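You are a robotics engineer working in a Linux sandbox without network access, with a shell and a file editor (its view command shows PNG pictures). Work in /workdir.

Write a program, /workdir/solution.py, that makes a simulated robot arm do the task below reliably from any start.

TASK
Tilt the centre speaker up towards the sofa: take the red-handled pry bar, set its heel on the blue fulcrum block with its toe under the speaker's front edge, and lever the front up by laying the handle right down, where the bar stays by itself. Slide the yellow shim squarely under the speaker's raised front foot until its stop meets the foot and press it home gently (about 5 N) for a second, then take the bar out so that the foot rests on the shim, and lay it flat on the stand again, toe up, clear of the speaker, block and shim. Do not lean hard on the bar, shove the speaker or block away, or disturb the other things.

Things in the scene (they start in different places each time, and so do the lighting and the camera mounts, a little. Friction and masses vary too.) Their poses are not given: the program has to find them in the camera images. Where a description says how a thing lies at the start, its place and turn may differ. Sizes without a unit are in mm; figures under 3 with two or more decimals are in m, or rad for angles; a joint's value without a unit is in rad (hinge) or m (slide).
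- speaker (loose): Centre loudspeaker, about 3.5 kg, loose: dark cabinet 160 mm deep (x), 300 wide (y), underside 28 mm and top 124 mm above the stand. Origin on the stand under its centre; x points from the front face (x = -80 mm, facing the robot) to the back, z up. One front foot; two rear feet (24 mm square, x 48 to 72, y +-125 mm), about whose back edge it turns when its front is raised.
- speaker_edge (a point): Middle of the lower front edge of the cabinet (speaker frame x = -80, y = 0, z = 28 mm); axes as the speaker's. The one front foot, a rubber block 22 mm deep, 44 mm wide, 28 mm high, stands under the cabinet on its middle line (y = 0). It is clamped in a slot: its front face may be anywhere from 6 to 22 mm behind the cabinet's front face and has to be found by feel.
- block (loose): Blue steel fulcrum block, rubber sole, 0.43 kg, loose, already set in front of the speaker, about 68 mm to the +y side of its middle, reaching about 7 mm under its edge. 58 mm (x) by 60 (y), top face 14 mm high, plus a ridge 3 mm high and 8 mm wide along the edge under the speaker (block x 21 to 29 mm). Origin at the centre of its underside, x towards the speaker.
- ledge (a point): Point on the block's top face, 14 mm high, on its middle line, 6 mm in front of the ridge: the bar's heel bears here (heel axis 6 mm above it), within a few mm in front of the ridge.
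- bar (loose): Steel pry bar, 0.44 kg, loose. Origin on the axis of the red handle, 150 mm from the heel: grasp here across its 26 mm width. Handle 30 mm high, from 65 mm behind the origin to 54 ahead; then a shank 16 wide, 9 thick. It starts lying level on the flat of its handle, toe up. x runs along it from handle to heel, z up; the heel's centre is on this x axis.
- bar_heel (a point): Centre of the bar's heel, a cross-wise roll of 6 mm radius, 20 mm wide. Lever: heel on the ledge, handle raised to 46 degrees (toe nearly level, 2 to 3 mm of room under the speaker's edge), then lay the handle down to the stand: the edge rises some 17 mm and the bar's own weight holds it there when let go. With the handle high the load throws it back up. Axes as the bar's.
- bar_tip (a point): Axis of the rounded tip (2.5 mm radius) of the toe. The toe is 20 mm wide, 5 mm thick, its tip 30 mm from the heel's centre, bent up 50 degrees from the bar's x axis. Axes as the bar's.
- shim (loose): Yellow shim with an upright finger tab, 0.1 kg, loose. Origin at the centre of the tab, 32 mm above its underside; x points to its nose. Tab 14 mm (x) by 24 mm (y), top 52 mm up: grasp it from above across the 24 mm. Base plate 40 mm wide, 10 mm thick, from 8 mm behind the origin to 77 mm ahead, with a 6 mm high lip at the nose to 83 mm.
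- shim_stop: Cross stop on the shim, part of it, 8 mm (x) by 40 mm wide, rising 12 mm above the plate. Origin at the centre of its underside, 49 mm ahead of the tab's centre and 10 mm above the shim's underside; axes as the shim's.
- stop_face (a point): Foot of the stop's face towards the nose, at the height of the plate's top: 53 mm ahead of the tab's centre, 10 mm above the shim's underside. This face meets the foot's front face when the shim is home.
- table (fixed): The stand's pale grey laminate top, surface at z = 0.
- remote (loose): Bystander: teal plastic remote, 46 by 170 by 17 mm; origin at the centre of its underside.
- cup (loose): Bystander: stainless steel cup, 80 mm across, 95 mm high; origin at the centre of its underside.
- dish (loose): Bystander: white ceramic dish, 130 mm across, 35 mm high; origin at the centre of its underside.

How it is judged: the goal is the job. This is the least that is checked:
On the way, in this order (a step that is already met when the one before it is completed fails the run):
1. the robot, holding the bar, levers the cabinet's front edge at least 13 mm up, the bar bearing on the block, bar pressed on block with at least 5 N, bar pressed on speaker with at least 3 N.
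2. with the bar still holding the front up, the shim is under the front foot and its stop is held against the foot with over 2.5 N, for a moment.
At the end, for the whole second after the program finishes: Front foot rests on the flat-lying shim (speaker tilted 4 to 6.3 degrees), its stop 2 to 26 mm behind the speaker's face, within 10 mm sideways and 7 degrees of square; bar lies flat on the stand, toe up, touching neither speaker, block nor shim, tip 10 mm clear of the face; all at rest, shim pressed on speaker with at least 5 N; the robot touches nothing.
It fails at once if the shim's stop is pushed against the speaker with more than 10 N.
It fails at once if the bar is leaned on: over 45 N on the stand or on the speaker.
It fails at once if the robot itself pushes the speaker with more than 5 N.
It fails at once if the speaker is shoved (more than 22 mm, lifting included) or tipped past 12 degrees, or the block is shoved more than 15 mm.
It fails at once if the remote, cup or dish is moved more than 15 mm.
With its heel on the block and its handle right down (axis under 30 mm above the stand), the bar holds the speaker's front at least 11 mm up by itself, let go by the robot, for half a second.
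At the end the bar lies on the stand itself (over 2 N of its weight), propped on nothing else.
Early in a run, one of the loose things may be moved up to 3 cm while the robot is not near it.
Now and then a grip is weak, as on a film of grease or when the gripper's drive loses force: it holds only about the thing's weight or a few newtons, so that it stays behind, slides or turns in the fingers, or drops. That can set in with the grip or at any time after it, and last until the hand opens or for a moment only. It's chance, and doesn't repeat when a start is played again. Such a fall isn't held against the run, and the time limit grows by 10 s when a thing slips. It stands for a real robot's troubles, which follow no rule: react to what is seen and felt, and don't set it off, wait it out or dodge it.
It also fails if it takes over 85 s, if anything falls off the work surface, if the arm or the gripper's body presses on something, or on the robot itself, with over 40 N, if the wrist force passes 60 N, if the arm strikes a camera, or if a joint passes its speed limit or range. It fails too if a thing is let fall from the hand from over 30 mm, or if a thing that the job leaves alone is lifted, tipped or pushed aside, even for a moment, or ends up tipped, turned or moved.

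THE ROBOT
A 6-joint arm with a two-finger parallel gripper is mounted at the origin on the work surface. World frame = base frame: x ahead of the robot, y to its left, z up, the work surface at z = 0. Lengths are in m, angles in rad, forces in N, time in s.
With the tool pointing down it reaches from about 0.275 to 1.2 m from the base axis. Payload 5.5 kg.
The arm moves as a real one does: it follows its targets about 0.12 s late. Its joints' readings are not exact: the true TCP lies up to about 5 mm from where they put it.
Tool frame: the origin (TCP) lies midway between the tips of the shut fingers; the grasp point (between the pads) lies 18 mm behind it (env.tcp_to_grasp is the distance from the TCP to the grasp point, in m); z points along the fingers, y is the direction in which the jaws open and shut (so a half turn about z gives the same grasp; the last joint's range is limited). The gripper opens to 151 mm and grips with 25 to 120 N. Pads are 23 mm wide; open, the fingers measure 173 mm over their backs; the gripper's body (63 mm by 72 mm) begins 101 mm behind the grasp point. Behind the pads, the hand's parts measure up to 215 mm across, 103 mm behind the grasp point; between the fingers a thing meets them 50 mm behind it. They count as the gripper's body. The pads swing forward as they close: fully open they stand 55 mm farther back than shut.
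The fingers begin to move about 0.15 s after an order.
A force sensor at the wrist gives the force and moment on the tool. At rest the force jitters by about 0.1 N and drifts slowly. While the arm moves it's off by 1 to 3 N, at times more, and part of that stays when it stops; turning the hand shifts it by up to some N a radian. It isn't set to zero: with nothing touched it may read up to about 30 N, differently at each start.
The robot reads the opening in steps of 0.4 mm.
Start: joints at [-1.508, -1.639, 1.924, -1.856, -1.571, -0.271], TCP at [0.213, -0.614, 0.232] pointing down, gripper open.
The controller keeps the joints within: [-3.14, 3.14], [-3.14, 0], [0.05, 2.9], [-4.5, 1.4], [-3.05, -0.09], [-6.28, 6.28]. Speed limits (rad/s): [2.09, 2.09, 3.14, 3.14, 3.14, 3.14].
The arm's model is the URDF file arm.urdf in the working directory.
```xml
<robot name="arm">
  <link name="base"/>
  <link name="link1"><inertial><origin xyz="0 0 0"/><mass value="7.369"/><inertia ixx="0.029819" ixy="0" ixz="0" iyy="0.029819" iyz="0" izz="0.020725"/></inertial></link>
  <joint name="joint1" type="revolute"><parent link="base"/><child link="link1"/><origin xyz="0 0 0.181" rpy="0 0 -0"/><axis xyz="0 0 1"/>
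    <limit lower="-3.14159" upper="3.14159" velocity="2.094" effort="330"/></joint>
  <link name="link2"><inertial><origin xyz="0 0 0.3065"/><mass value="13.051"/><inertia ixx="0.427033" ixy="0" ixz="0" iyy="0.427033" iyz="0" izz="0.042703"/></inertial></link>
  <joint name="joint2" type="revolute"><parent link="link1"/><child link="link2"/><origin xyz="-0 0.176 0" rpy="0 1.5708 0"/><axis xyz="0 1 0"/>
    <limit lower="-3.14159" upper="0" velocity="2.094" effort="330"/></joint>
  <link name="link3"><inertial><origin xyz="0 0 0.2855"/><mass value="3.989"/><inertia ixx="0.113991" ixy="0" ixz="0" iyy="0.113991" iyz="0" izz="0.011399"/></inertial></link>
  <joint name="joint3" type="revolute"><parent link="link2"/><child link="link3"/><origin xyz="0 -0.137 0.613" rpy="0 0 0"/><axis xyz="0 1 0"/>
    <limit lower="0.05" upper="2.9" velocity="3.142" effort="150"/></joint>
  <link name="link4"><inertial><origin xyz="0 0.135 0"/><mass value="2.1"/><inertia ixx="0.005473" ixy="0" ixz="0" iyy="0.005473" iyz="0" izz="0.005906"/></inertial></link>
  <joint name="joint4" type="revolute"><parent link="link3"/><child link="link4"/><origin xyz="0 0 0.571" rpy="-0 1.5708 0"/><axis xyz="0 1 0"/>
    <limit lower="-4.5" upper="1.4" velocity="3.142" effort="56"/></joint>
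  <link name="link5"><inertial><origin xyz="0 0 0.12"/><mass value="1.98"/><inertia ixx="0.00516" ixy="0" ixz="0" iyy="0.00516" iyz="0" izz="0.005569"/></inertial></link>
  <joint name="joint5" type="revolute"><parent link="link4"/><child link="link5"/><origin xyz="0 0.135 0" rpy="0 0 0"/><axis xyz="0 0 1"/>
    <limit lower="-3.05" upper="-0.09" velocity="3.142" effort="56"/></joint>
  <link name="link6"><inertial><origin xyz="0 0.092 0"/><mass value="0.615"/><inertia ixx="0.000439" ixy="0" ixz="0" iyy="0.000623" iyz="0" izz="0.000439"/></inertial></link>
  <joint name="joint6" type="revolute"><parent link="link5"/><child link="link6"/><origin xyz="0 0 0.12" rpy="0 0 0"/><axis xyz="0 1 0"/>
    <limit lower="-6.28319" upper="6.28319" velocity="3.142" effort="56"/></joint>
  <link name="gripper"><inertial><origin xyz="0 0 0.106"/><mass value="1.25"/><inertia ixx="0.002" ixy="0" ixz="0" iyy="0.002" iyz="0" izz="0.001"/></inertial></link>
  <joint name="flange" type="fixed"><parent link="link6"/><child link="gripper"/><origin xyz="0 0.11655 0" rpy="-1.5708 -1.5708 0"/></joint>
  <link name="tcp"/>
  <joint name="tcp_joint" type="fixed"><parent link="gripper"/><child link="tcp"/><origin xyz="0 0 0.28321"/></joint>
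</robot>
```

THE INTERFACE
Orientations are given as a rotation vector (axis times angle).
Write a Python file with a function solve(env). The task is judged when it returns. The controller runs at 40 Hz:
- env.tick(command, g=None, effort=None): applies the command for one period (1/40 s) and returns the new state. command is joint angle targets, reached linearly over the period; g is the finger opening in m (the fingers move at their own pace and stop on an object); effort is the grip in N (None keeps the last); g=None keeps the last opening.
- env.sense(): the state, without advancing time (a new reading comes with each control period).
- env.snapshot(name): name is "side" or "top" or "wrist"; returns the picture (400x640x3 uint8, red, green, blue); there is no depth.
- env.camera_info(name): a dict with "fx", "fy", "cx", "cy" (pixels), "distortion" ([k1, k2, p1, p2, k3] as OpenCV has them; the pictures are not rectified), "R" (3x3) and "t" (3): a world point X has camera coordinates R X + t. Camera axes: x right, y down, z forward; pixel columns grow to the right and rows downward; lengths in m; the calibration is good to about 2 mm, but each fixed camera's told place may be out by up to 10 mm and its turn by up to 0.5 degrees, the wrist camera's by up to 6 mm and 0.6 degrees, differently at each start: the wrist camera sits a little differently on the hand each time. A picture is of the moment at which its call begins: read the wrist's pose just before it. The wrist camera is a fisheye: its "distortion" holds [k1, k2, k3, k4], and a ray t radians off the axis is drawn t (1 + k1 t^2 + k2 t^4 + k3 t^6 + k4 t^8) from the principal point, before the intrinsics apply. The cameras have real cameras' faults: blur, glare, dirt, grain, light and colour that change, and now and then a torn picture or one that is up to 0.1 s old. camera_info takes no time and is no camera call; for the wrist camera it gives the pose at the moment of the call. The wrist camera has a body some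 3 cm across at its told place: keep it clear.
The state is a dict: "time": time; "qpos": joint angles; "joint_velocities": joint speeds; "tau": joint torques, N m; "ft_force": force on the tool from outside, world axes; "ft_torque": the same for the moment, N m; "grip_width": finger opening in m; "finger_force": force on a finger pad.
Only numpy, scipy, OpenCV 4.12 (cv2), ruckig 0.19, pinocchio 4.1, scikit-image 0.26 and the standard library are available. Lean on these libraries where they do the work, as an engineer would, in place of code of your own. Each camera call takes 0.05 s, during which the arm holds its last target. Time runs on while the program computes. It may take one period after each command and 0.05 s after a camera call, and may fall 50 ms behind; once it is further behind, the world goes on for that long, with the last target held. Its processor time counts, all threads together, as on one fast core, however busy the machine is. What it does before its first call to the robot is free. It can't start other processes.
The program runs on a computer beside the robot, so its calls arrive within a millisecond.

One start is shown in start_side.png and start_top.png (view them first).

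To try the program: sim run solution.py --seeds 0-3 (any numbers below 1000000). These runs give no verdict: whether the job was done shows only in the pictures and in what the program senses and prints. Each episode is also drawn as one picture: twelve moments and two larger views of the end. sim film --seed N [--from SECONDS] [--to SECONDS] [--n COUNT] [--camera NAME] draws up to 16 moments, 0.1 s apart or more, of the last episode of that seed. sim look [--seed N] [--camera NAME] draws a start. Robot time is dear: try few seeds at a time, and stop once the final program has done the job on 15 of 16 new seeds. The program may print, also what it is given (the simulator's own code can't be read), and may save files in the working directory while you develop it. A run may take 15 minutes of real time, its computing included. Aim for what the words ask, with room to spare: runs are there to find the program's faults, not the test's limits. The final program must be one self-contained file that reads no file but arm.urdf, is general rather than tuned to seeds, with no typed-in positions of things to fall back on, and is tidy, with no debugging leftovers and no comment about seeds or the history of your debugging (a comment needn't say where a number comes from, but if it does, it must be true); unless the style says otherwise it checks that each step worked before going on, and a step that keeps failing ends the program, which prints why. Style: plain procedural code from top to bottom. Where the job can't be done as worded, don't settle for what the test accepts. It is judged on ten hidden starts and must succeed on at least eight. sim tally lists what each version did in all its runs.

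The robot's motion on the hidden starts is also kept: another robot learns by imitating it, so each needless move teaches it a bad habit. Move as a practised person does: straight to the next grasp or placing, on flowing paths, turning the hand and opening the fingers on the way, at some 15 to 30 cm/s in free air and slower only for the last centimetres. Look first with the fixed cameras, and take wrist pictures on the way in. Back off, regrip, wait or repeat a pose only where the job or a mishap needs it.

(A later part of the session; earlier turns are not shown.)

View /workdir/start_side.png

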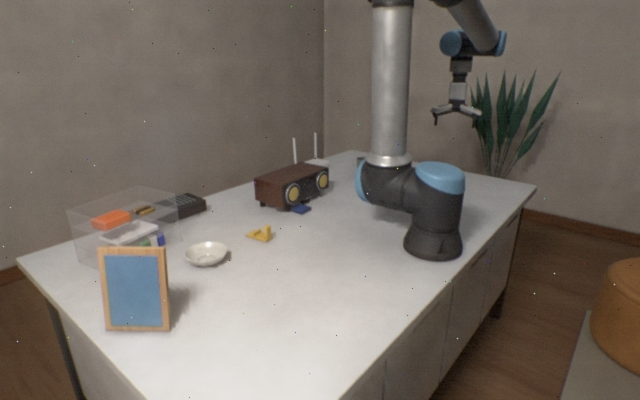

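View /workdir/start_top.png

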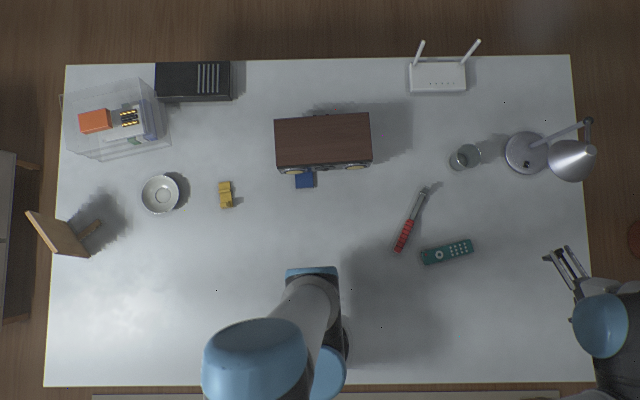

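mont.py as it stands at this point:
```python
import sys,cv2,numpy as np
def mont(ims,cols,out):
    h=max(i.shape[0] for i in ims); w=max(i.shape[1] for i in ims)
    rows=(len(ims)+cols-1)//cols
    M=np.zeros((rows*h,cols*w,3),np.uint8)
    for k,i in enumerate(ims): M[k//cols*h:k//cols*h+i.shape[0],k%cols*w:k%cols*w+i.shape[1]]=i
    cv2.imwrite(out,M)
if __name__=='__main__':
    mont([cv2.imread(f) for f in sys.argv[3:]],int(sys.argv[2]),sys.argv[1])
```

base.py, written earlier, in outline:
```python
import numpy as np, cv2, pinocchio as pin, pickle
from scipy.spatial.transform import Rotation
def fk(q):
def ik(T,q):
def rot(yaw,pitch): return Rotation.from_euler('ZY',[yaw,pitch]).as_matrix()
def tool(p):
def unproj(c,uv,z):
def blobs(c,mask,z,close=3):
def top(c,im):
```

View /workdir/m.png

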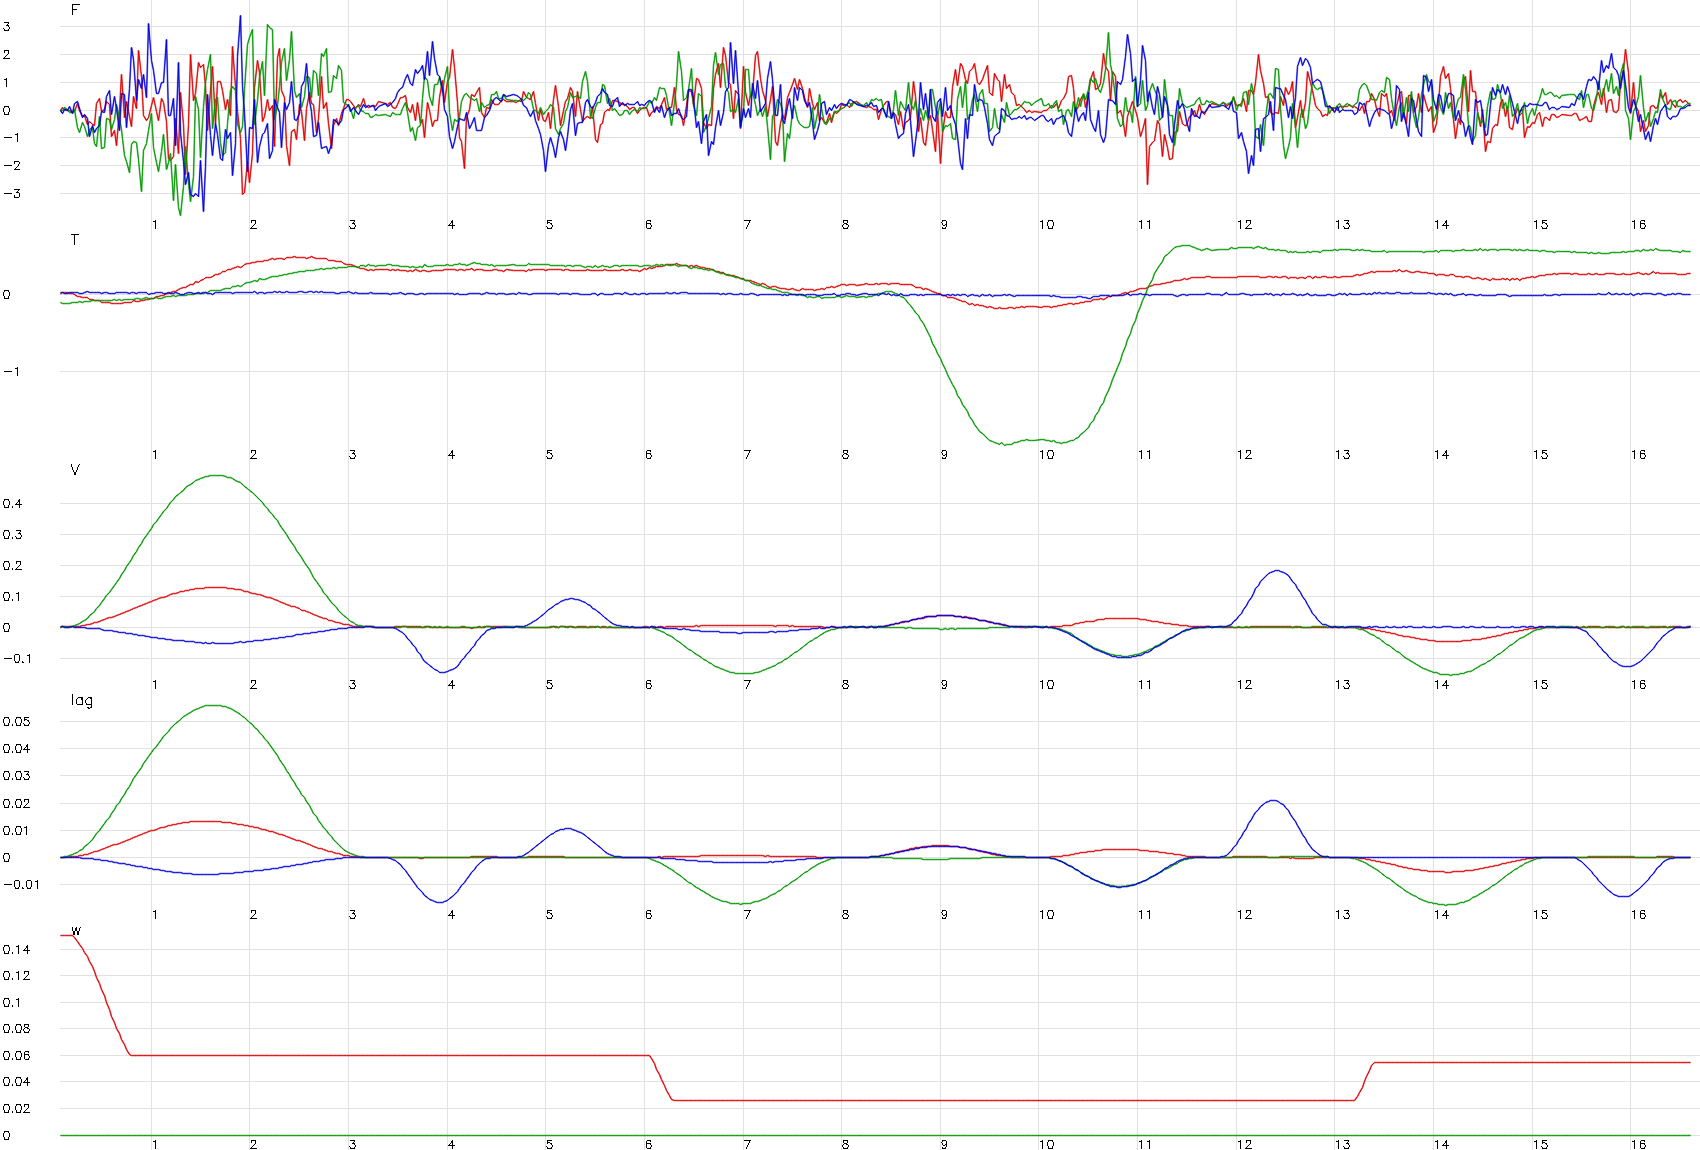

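```bash
cd /workdir; cat > p1.py <<'E'
"""Lever the speaker's front up with the pry bar, shim its front foot and put the bar down.

Poses are [x, y, z, yaw, pitch] in m and rad; a positive pitch lowers a thing's +x end.
"""
import itertools
from types import SimpleNamespace

import cv2
import numpy as np
import pinocchio as pin
from scipy.ndimage import gaussian_filter1d, map_coordinates
from scipy.optimize import least_squares

cv2.setNumThreads(1)
DT = 1 / 40
MODEL = pin.buildModelFromUrdf("arm.urdf")
DATA = MODEL.createData()
TCP = MODEL.getFrameId("tcp")

# Shapes as boxes (low corner, high corner). The bar's frame is at its heel, the shim's
# on its underside below the tab, the block's and the speaker's on the stand.
HANDLE = np.array([[[-215, -13, -15], [-96, 13, 15]]]) / 1000
SHIM = np.array([[[-8, -20, 0], [77, 20, 10]], [[77, -20, 0], [83, 20, 6]],
                 [[45, -20, 10], [53, 20, 22]], [[-7, -12, 10], [7, 12, 52]]]) / 1000
BLOCK = np.array([[[-29, -30, 2], [29, 30, 14]]]) / 1000
SPEAKER_TOP = np.array([[[-80, -150, 123.9], [80, 150, 124]]]) / 1000

# Weights on white-balanced red, green and blue that make each thing stand out.
RED, YELLOW, BLUE = (1, -.7, -.3), (.5, .5, -1), (-.7, -.3, 1)
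BROWN, DARK = (1, -.5, -.5), (-.3, -.4, -.3)


class Failed(Exception):
    """The job cannot go on."""


# ---------------------------------------------------------------- geometry

def rotation(pose):
    return pin.rpy.rpyToMatrix(0., float(pose[4]), float(pose[3]))


def shifted(pose, x=0., y=0., z=0., pitch=0.):
    """The pose moved along its own axes and then pitched."""
    return pose + np.r_[rotation(pose) @ [x, y, z], 0, pitch]


def relative(frame, pose):
    """The pose as seen from the frame (for small differences of yaw)."""
    return np.r_[rotation(frame).T @ (pose[:3] - frame[:3]), pose[3:] - frame[3:]]


# ---------------------------------------------------------------- vision

def make_view(info, picture):
    """A white-balanced picture together with its camera."""
    image = cv2.medianBlur(picture, 3).astype(np.float32)
    pixels = image[60:260:4, 120:520:4].reshape(-1, 3)
    light = pixels.sum(1)
    image /= np.median(pixels[light >= np.median(light)], axis=0)
    turn = np.array(info["R"])
    return SimpleNamespace(
        image=image, R=turn, eye=-turn.T @ info["t"], distortion=np.array(info["distortion"]),
        K=np.array([[info["fx"], 0, info["cx"]], [0, info["fy"], info["cy"]], [0, 0, 1]]))


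def project(view, points):
    lens = cv2.fisheye if len(view.distortion) == 4 else cv2
    local = ((points - view.eye) @ view.R.T).reshape(-1, 1, 3)
    pixels = lens.projectPoints(local, np.zeros(3), np.zeros(3), view.K, view.distortion)[0]
    return pixels.reshape(points.shape[:-1] + (2,))


def back_project(view, pixels, height):
    lens = cv2.fisheye if len(view.distortion) == 4 else cv2
    flat = lens.undistortPoints(pixels.reshape(-1, 1, 2).astype(float), view.K, view.distortion)
    rays = np.c_[flat[:, 0], np.ones(len(flat))] @ view.R
    return view.eye + rays * (height - view.eye[2]) / np.minimum(rays[:, 2:], -1e-3)


def colour_mask(view, colour):
    r, g, b = cv2.split(cv2.blur(view.image, (3, 3)) + .02)
    if colour == RED:
        return (r > 1.45 * g) & (g < 1.25 * b)
    if colour == YELLOW:
        return (g > 1.42 * b) & (r > g) & (r < 1.45 * g)
    if colour == BLUE:
        return (b > 1.35 * r) & (b > 1.16 * g)
    return (r > 1.12 * g) & (g < .8)


def find_patch(view, colour, height, size, near=None, within=np.inf):
    """The patch of a colour that best matches a size: its pose (+x away from the robot) and outline."""
    mask = cv2.morphologyEx(colour_mask(view, colour).astype(np.uint8), cv2.MORPH_CLOSE, np.ones((5, 5)))
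    best, lowest = None, 1.
    for contour in cv2.findContours(mask, cv2.RETR_LIST, cv2.CHAIN_APPROX_NONE)[0]:
        if cv2.contourArea(contour) < 60:
            continue
        outline = back_project(view, contour, height)[:, :2]
        centre, sides, angle = cv2.minAreaRect(outline.astype(np.float32))
        if (sides[0] > sides[1]) != (size[0] > size[1]):
            sides, angle = sides[::-1], angle + 90
        misfit = np.abs(np.log(np.maximum(sides, 1e-3) / size)).sum()
        in_reach = centre[0] > .15 and .275 < np.hypot(*centre) < .9
        if in_reach and misfit < lowest and (near is None or np.hypot(*(centre - near[:2])) < within):
            yaw = np.radians((angle + 90) % 180 - 90)
            best, lowest = (np.array([*centre, 0, yaw, 0]), outline), misfit
    return best


def silhouette(boxes, eye):
    """Points on the outline of the boxes as seen from the eye, with their outward normals."""
    points, tangents = [], []
    for (low, high), axis in itertools.product(boxes, range(3)):
        length = high[axis] - low[axis]
        if length < .005:
            continue
        count = int(np.clip(length / .003, 3, 24))
        spans = [[low[k], high[k]] for k in range(3)]
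        spans[axis] = np.linspace(low[axis] + .002, high[axis] - .002, count)
        points += itertools.product(*spans)
        tangents += [np.eye(3)[axis]] * (4 * count)
    points = np.array(points)
    normals = np.cross(tangents, points - eye)
    normals /= np.linalg.norm(normals, axis=1, keepdims=True)
    hits = []
    for side in (-1, 1):
        spans = (boxes - eye) / (points + side * 3e-4 * normals - eye + 1e-12)[:, None, None]
        hits.append((spans.min(2).max(2) < spans.max(2).min(2)).any(1))
    keep = hits[0] != hits[1]
    return points[keep], (normals * np.where(hits[0], 1, -1)[:, None])[keep]


def fit_outline(view, boxes, colour, pose, leeway, reaches=(.012, .005, .003), visible=None):
    """Fit a shape's outline to the edges of its colour.

    leeway is how far each part of the pose may be off. Returns the pose and the share
    of the outline that lies on an edge.
    """
    strength = cv2.transform(view.image, np.array([colour], np.float32))
    start, leeway, change, share = pose, np.array(leeway), np.zeros(5), 0.
    for reach in reaches:
        turn = rotation(pose)
        points, normals = silhouette(boxes, turn.T @ (view.eye - pose[:3]))
        if visible is not None:
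            points, normals = points[visible(points)], normals[visible(points)]
        world, normals = points @ turn.T + pose[:3], normals @ turn.T
        centre = project(view, world)
        across = (project(view, world + .001 * normals) - centre) * 1000
        pixel = 1 / np.median(np.linalg.norm(across, axis=1))
        steps = np.arange(-reach - 2 * pixel, reach + 2.1 * pixel, pixel / 2)
        lines = centre[:, None] + across[:, None] * steps[:, None]
        profiles = map_coordinates(strength, [lines[..., 1], lines[..., 0]], order=1, cval=np.nan)
        fall = np.nan_to_num(-gaussian_filter1d(profiles, 2.5, order=1, mode="nearest"))
        peak, rows = fall[:, 1:-1].argmax(1) + 1, np.arange(len(points))
        before, top, after = fall[rows, peak - 1], fall[rows, peak], fall[rows, peak + 1]
        good = (top > max(.002, .25 * np.percentile(top, 70))) & (top > before) & (top > after)
        if good.sum() < 10:
            return start, 0.
        offset = steps[peak] + pixel / 4 * (before - after) / np.minimum(before - 2 * top + after, -1e-9)
        edges = (world + normals * offset[:, None])[good]
        rays = edges - view.eye
        planes = normals[good] - rays * ((normals[good] * rays).sum(1) / (rays * rays).sum(1))[:, None]

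        def misfit(change):
            trial = start + change * leeway
            gaps = ((points[good] @ rotation(trial).T + trial[:3] - edges) * planes).sum(1)
            return np.r_[np.arcsinh(gaps / pixel * 2) / 2, change]

        result = least_squares(misfit, change, loss="soft_l1", ftol=1e-3, max_nfev=8)
        change = result.x
        pose = start + change * leeway
        share = (np.abs(result.fun[:-5]) < .9).sum() / len(points)
    return pose, share


def find_bar(view, near=None, within=.06):
    patch = find_patch(view, RED, .022, (.119, .027), None if near is None else shifted(near, -.155), within)
    if patch is None:
        return None
    pose, share = fit_outline(view, HANDLE, RED, shifted(patch[0], .1555, 0, .015), (.01, .01, 0, .1, 0))
    return pose if share > .5 else None


def find_shim(view, near=None, within=.06):
    patch = find_patch(view, YELLOW, .012, (.093, .042), None if near is None else shifted(near, .036), within)
    if patch is None:
        return None
    guess = shifted(patch[0], -.036)
    if near is not None and abs(guess[3] - near[3]) < .3:
        guess[3] = (guess[3] + near[3]) / 2
    pose, share = fit_outline(view, SHIM, YELLOW, guess, (.01, .01, 0, .1, 0))
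    return pose if share > .5 else None


def find_block(view, near, within):
    """The block, from its front part only: the rest is mirrored in the speaker's face."""
    patch = find_patch(view, BLUE, .014, (.065, .058), near, within)
    if patch is None:
        return None
    outline = (patch[1] - near[:2]) @ rotation(near)[:2, :2]
    front = outline[:, 0].min()
    sides = outline[outline[:, 0] < front + .025, 1]
    guess = shifted(near, front + .031, (sides.min() + sides.max()) / 2)
    pose, share = fit_outline(view, BLOCK, BLUE, guess, (.01, .01, 0, .05, 0), visible=lambda p: p[:, 0] < .005)
    return pose if share > .5 else None


def find_speaker(view):
    patch = find_patch(view, BROWN, .124, (.16, .3))
    if patch is None:
        return None
    pose, share = fit_outline(view, SPEAKER_TOP, BROWN, patch[0], (.01, .01, 0, .1, 0), (.016, .008, .005))
    return pose if share > .5 else None
E
cat > dbg.py <<'E'
import cv2,numpy as np
def overlay(S,view,boxes,pose,scale=3,size=(220,200)):
    R=S.rotation(pose); p,n=S.silhouette(boxes,R.T@(view.eye-pose[:3])); uv=S.project(view,p@R.T+pose[:3])
    c=uv.mean(0); h=max(np.ptp(uv[:,0]),np.ptp(uv[:,1]))/2+12; k=230/h
    A=np.array([[k,0,230-k*c[0]],[0,k,230-k*c[1]]])
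    im=cv2.warpAffine(np.clip(np.clip(view.image,0,9)**.7*200,0,255).astype(np.uint8)[...,::-1],A,(460,460),flags=cv2.INTER_CUBIC)
    for u in uv: cv2.circle(im,tuple(int(round(v)) for v in A@np.r_[u,1]),1,(0,255,0),-1)
    return im
E
cat > t4.py <<'E'
import p1 as S,pickle,glob,numpy as np,time
from dbg import overlay; from mont import mont
from base import fk
np.set_printoptions(precision=4,suppress=True)
ims=[]
of=S.fit_outline
def fo(v,b,*a,**k):
    t=time.time();r=of(v,b,*a,**k);print('   fit',r[0],round(r[1],2),'%.0fms'%(1e3*(time.time()-t)));ims.append(overlay(S,v,b,r[0]));return r
S.fit_outline=fo
for f in sorted(glob.glob('d/p_*')):
    log,pics=pickle.load(open(f,'rb'))
    t=time.time();V={p[0]:S.make_view(p[2],p[4]) for p in pics};print((time.time()-t)/8); st={p[0]:p[3] for p in pics}
    t=time.time();S.find_patch(V['bar7'],S.RED,.022,(.119,.027));print(time.time()-t)
    sp=S.find_speaker(V['top']); bl=S.find_block(V['top'],S.shifted(sp,-.102,.068),.05); print('blk rel',S.relative(sp,bl))
    b=S.find_bar(V['top']); S.find_bar(V['bar15'],b); S.find_bar(V['bar7'],b)
    s=S.find_shim(V['top']); S.find_shim(V['shim15'],s); S.find_shim(V['shim8'],s)
    b2=S.find_block(V['blk0'],bl,.05);S.find_block(V['spk'],bl,.05)
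    s2=S.fit_outline(V['spk'],S.SPEAKER_TOP,S.BROWN,sp,(.01,.01,.01,.1,0),(.016,.008,.004),lambda p:p[:,0]<-.03)[0]; print('blk rel',S.relative(s2,b2))
    for k in ['bar15','bar7']:
        T=fk(st[k]['qpos']); w=st[k]['grip_width']/2; R=T[:3,:3]
        pose=np.r_[T[:3,3],np.arctan2(R[1,0],R[0,0]),-np.arcsin(R[2,0])]; back=.08-np.sqrt(.08**2-w*w)
        pads=np.array([[[-.0115,w,back],[.0115,w+.008,back+.03]],[[-.0115,-w-.008,back],[.0115,-w,back+.03]]])
        r=S.fit_outline(V[k],pads,S.DARK,pose,(.005,.005,0,0,0),(.009,.004,.003),lambda p:p[:,2]<back+.012); print('pad',S.relative(pose,r[0]))
mont(ims,5,'m.png')
E
python3 t4.py
```

View /workdir/m.png

```text
0.052173227071762085
0.14232921600341797
   fit [ 0.6692 -0.1003  0.     -0.1615  0.    ] 0.71 50ms
   fit [ 0.5841 -0.0129  0.     -0.2016  0.    ] 1.0 32ms
blk rel [-0.0981  0.0726  0.     -0.04    0.    ]
   fit [ 0.5561  0.106   0.015  -0.4629  0.    ] 0.89 44ms
   fit [ 0.5414  0.1108  0.015  -0.4244  0.    ] 0.61 41ms
   fit [ 0.5417  0.1114  0.015  -0.4239  0.    ] 0.58 36ms
   fit [ 0.423  -0.2355  0.     -0.24    0.    ] 0.99 45ms
   fit [ 0.42   -0.2095  0.     -0.2418  0.    ] 0.93 45ms
   fit [ 0.42   -0.2095  0.     -0.2422  0.    ] 0.88 49ms
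   fit [ 0.5722 -0.0147  0.     -0.212   0.    ] 1.0 28ms
   fit [ 0.5717 -0.0153  0.     -0.2078  0.    ] 0.84 36ms
   fit [ 0.6682 -0.1034 -0.0016 -0.1595  0.    ] 1.0 36ms
blk rel [-0.1088  0.0722  0.0016 -0.0525  0.    ]
   fit [ 0.4111  0.1736  0.15   -0.429  -0.15  ] 0.92 33ms
pad [-0.0038 -0.0023  0.0006  0.      0.    ]
   fit [ 0.4115  0.1748  0.07   -0.429  -0.1499] 0.59 29ms
pad [-0.004  -0.0011  0.0006  0.      0.    ]
0.036858201026916504
0.016251087188720703
   fit [0.6832 0.158  0.     0.1769 0.    ] 0.71 54ms
   fit [0.5625 0.2067 0.     0.1823 0.    ] 1.0 32ms
blk rel [-0.1102  0.0692  0.      0.0054  0.    ]
   fit [ 0.5458 -0.1777  0.015   0.0764  0.    ] 0.83 35ms
   fit [ 0.5494 -0.1795  0.015   0.1361  0.    ] 0.61 26ms
   fit [ 0.5489 -0.1804  0.015   0.1373  0.    ] 0.6 38ms
   fit [ 0.4427  0.3503  0.     -0.1524  0.    ] 0.96 37ms
   fit [ 0.447   0.3439  0.     -0.1382  0.    ] 0.93 41ms
   fit [ 0.448   0.3437  0.     -0.1405  0.    ] 0.92 60ms
   fit [0.5681 0.2001 0.     0.1973 0.    ] 0.9 34ms
   fit [ 0.6902  0.1541 -0.0004  0.1899  0.    ] 0.99 63ms
blk rel [-0.1111  0.0682  0.0004  0.0073  0.    ]
   fit [ 0.3857 -0.1854  0.15    0.1174 -0.15  ] 0.54 46ms
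pad [-0.0027  0.0027  0.0004  0.      0.    ]
   fit [ 0.3853 -0.1836  0.07    0.1174 -0.15  ] 0.59 36ms
pad [-0.0028  0.0044  0.0004  0.      0.    ]
```

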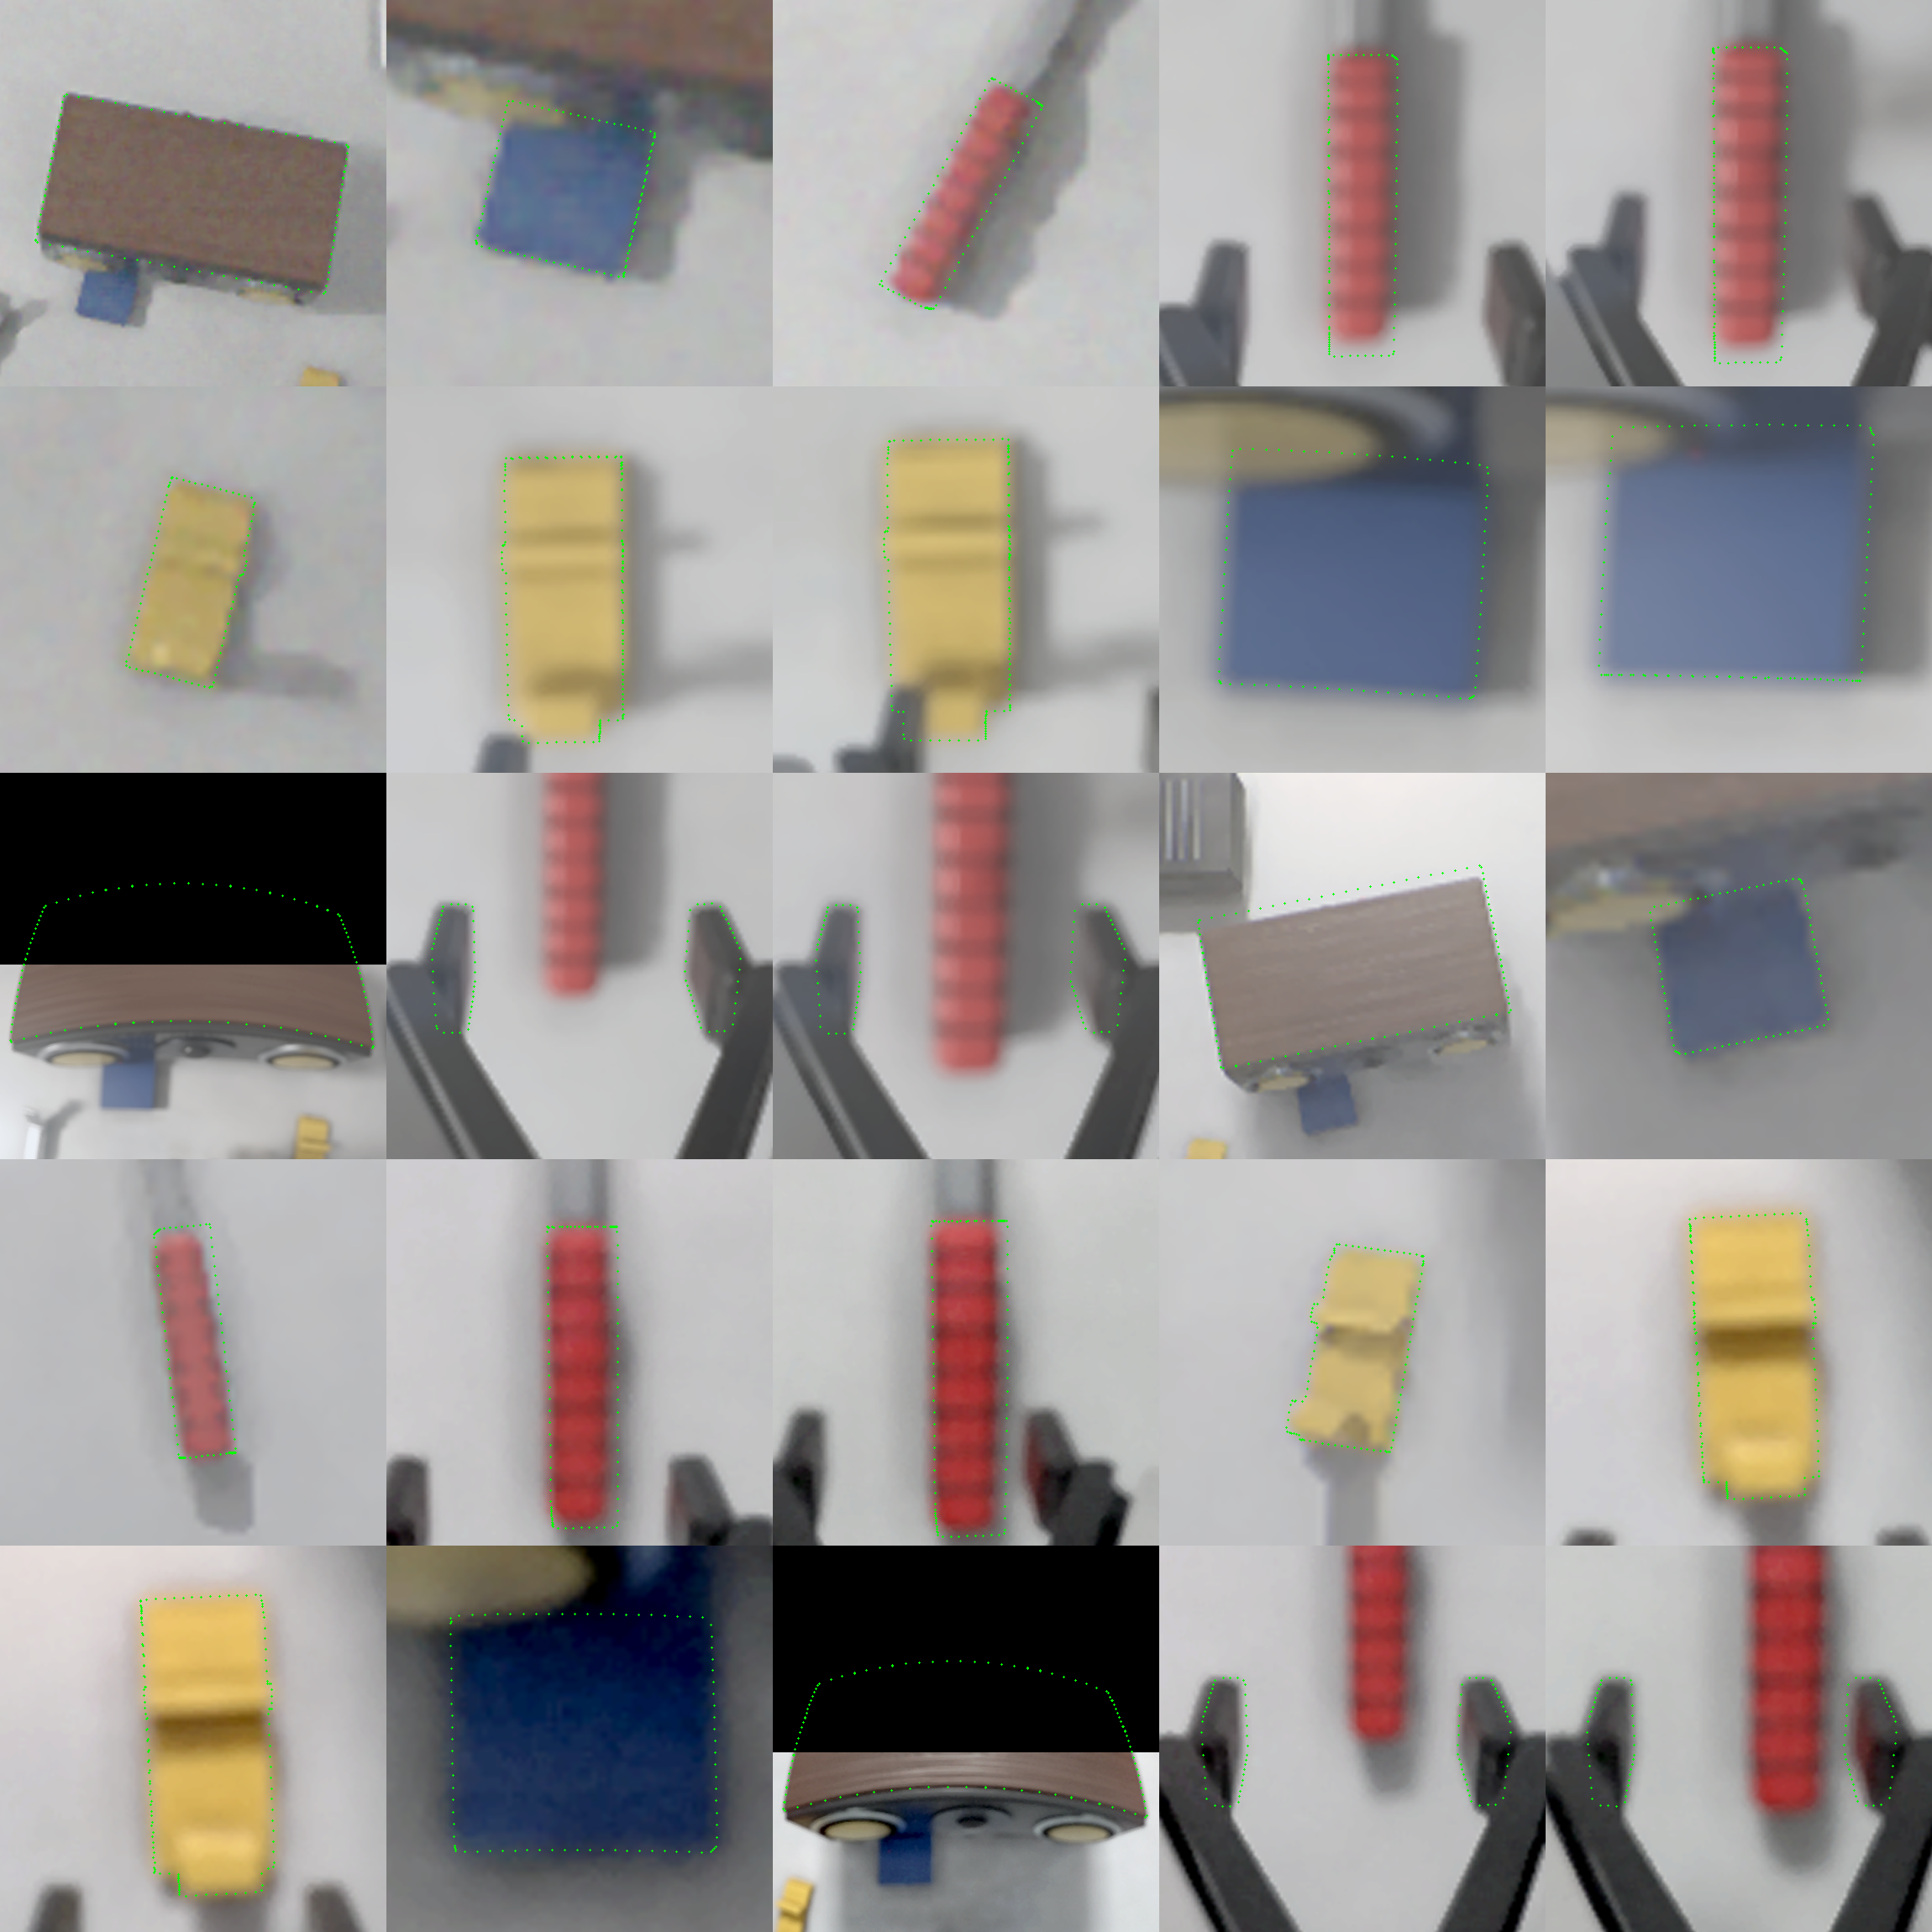

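```bash
cd /workdir; cat > t5.py <<'E'
import p1 as S,pickle,glob,numpy as np,time,cv2
from scipy.ndimage import map_coordinates as mc, gaussian_filter1d as gf
from base import fk
from mont import mont
np.set_printoptions(precision=1,suppress=True,linewidth=200)
def edges(v,col,pose,a,b,n=400):
    P=np.linspace(a,b,n)/1000; uv=S.project(v,P@S.rotation(pose).T+pose[:3]); f=mc(v.image@np.array(col),[uv[:,1],uv[:,0]],order=1)
    L=np.linalg.norm(np.subtract(b,a)); g=gf(f,1.2*n/L,order=1); k=np.argmax(np.abs(np.subtract(b,a)))
    return P[g[:n//2].argmax(),k]*1e3,P[n//2+g[n//2:].argmin(),k]*1e3
ims=[]
for f in sorted(glob.glob('d/p_*')):
    log,pics=pickle.load(open(f,'rb'))
    V={p[0]:S.make_view(p[2],p[4]) for p in pics}; st={p[0]:p[3] for p in pics}
    b=S.find_bar(V['top']); b=S.find_bar(V['bar7'],b)
    for k in ['bar15','bar7','blk0','spk']:
        for z in (0,15):
            e=edges(V[k],S.RED,b,(-235,0,z),(-76,0,z)); w=edges(V[k],S.RED,b,(-155,-35,z),(-155,35,z)); print(k,z,np.array(e),'len %.1f'%(e[1]-e[0]),'w %.1f'%(w[1]-w[0]),'eye',S.rotation(b).T@(V[k].eye-b[:3])*1e3)
    for k in ['blk0','spk']:
        uv=S.project(V[k],S.shifted(b,-.15)[None,:3])[0].astype(int); x,y=np.clip(uv,70,(570,330))
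        ims.append(cv2.resize(np.clip(V[k].image[y-70:y+70,x-70:x+70,::-1]*190,0,255).astype(np.uint8),None,fx=4,fy=4,interpolation=cv2.INTER_CUBIC))
    sp=S.find_speaker(V['top']); print('top',np.array(edges(V['top'],S.BROWN,sp,(-100,-50,124),(100,-50,124))),np.array(edges(V['top'],S.BROWN,sp,(0,-180,124),(0,180,124))))
    for k in ['bar15','blk0','spk','shim15']:
        T=fk(st[k]['qpos']); w=st[k]['grip_width']*500; R=T[:3,:3]; pose=np.r_[T[:3,3],np.arctan2(R[1,0],R[0,0]),-np.arcsin(R[2,0])]; back=80-np.sqrt(80**2-w*w)
        print(k,w,np.array(edges(V[k],S.DARK,pose,(6,w-10,back),(6,w+18,back))),np.array(edges(V[k],S.DARK,pose,(6,-w-18,back),(6,-w+10,back))))
mont(ims,4,'m.png')
import cProfile
cProfile.run("for i in range(10): S.find_bar(S.make_view(pics[1][2],pics[1][4]),b)",sort='tottime')
E
python3 t5.py | head -60
```

View /workdir/m.png

```text
bar15 0 [-214.7  -95.1] len 119.5 w 24.7 eye [-75.1  14.2 370.5]
bar15 15 [-208.7  -93.9] len 114.8 w 24.4 eye [-75.1  14.2 370.5]
bar7 0 [-213.9  -94.3] len 119.5 w 25.3 eye [-75.1  14.2 290.5]
bar7 15 [-206.7  -93.5] len 113.2 w 23.7 eye [-75.1  14.2 290.5]
blk0 0 [-217.5  -97.9] len 119.5 w 18.8 eye [  25.7 -104.8  308. ]
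blk0 15 [-205.9  -91.1] len 114.8 w 19.6 eye [  25.7 -104.8  308. ]
spk 0 [-216.3  -97.1] len 119.2 w 19.3 eye [  62.8 -169.2  273.4]
spk 15 [-205.1  -88.4] len 116.8 w 19.6 eye [  62.8 -169.2  273.4]
top [-70.4  82. ] [-151.1  150.2]
bar15 30.064500000000002 [28.5 38.1] [-42.6 -33.1]
blk0 12.969 [11.5 20.6] [-25.4 -15.8]
spk 12.969 [12.1 20.7] [-25.4 -15.8]
shim15 27.509999999999998 [25.9 35.6] [-40.1 -30.5]
bar15 0 [-216.3  -95.1] len 121.1 w 23.2 eye [-93.9  22.7 370.5]
bar15 15 [-212.3  -95.1] len 117.2 w 21.2 eye [-93.9  22.7 370.5]
bar7 0 [-218.3  -95.1] len 123.1 w 22.6 eye [-93.9  22.7 290.5]
bar7 15 [-211.5  -95.1] len 116.4 w 22.8 eye [-93.9  22.7 290.5]
blk0 0 [-219.5  -99.5] len 119.9 w 41.4 eye [ -4.8 386.8 308. ]
blk0 15 [-215.9 -100.3] len 115.6 w 47.4 eye [ -4.8 386.8 308. ]
spk 0 [-218.7 -102.3] len 116.4 w 36.0 eye [ 25.4 321.4 273.4]
spk 15 [-213.1  -98.3] len 114.8 w 46.5 eye [ 25.4 321.4 273.4]
top [-83.5  63.9] [-146.6  147.5]
bar15 30.064500000000002 [34.  44.6] [-38.5 -27.4]
blk0 12.969 [16.9 27.2] [-20.3 -10.5]
spk 12.969 [16.9 25.1] [-18.1 -12.6]
shim15 27.509999999999998 [31.5 41.9] [-35.7 -24.8]
         76733 function calls (76633 primitive calls) in 0.770 seconds

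   Ordered by: internal time

   ncalls  tottime  percall  cumtime  percall filename:lineno(function)
       10    0.083    0.008    0.083    0.008 {blur}
       10    0.053    0.005    0.053    0.005 {split}
       10    0.051    0.005    0.187    0.019 p1.py:81(colour_mask)
      600    0.043    0.000    0.086    0.000 p1.py:165(misfit)
       10    0.040    0.004    0.085    0.009 p1.py:55(make_view)
     2420    0.030    0.000    0.030    0.000 {method 'reduce' of 'numpy.ufunc' objects}
     1240    0.030    0.000    0.030    0.000 {method 'astype' of 'numpy.ndarray' objects}
      660    0.025    0.000    0.033    0.000 _index_tricks_impl.py:344(__getitem__)
       10    0.020    0.002    0.445    0.045 p1.py:134(fit_outline)
       10    0.014    0.001    0.014    0.001 {findContours}
       30    0.014    0.000    0.047    0.002 p1.py:111(silhouette)
        1    0.012    0.012    0.769    0.769 <string>:1(<module>)
       70    0.011    0.000    0.025    0.000 _decomp_svd.py:16(svd)
       30    0.010    0.000    0.010    0.000 {built-in method scipy.ndimage._nd_image.geometric_transform}
     3790    0.010    0.000    0.011    0.000 {built-in method numpy.array}
      100    0.010    0.000    0.145    0.001 _numdiff.py:278(approx_derivative)
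       30    0.009    0.000    0.209    0.007 trf.py:415(trf_no_bounds)
      650    0.009    0.000    0.009    0.000 p1.py:39(rotation)
      100    0.009    0.000    0.103    0.001 _numdiff.py:663(_dense_difference)
       10    0.007    0.001    0.007    0.001 {transform}
      470    0.007    0.000    0.013    0.000 _linalg.py:2623(norm)
     8230    0.006    0.000    0.009    0.000 {built-in method builtins.isinstance}
       60    0.006    0.000    0.006    0.000 {projectPoints}
      100    0.006    0.000    0.007    0.000 _numdiff.py:147(_compute_absolute_step)
       10    0.006    0.001    0.006    0.001 {medianBlur}
      290    0.006    0.000    0.011    0.000 fromnumeric.py:1533(resize)
      200    0.006    0.000    0.006    0.000 least_squares.py:195(soft_l1)
      500    0.005    0.000    0.089    0.000 _numdiff.py:871(__call__)
      200    0.005    0.000    0.013    0.000 least_squares.py:234(loss_function)
```

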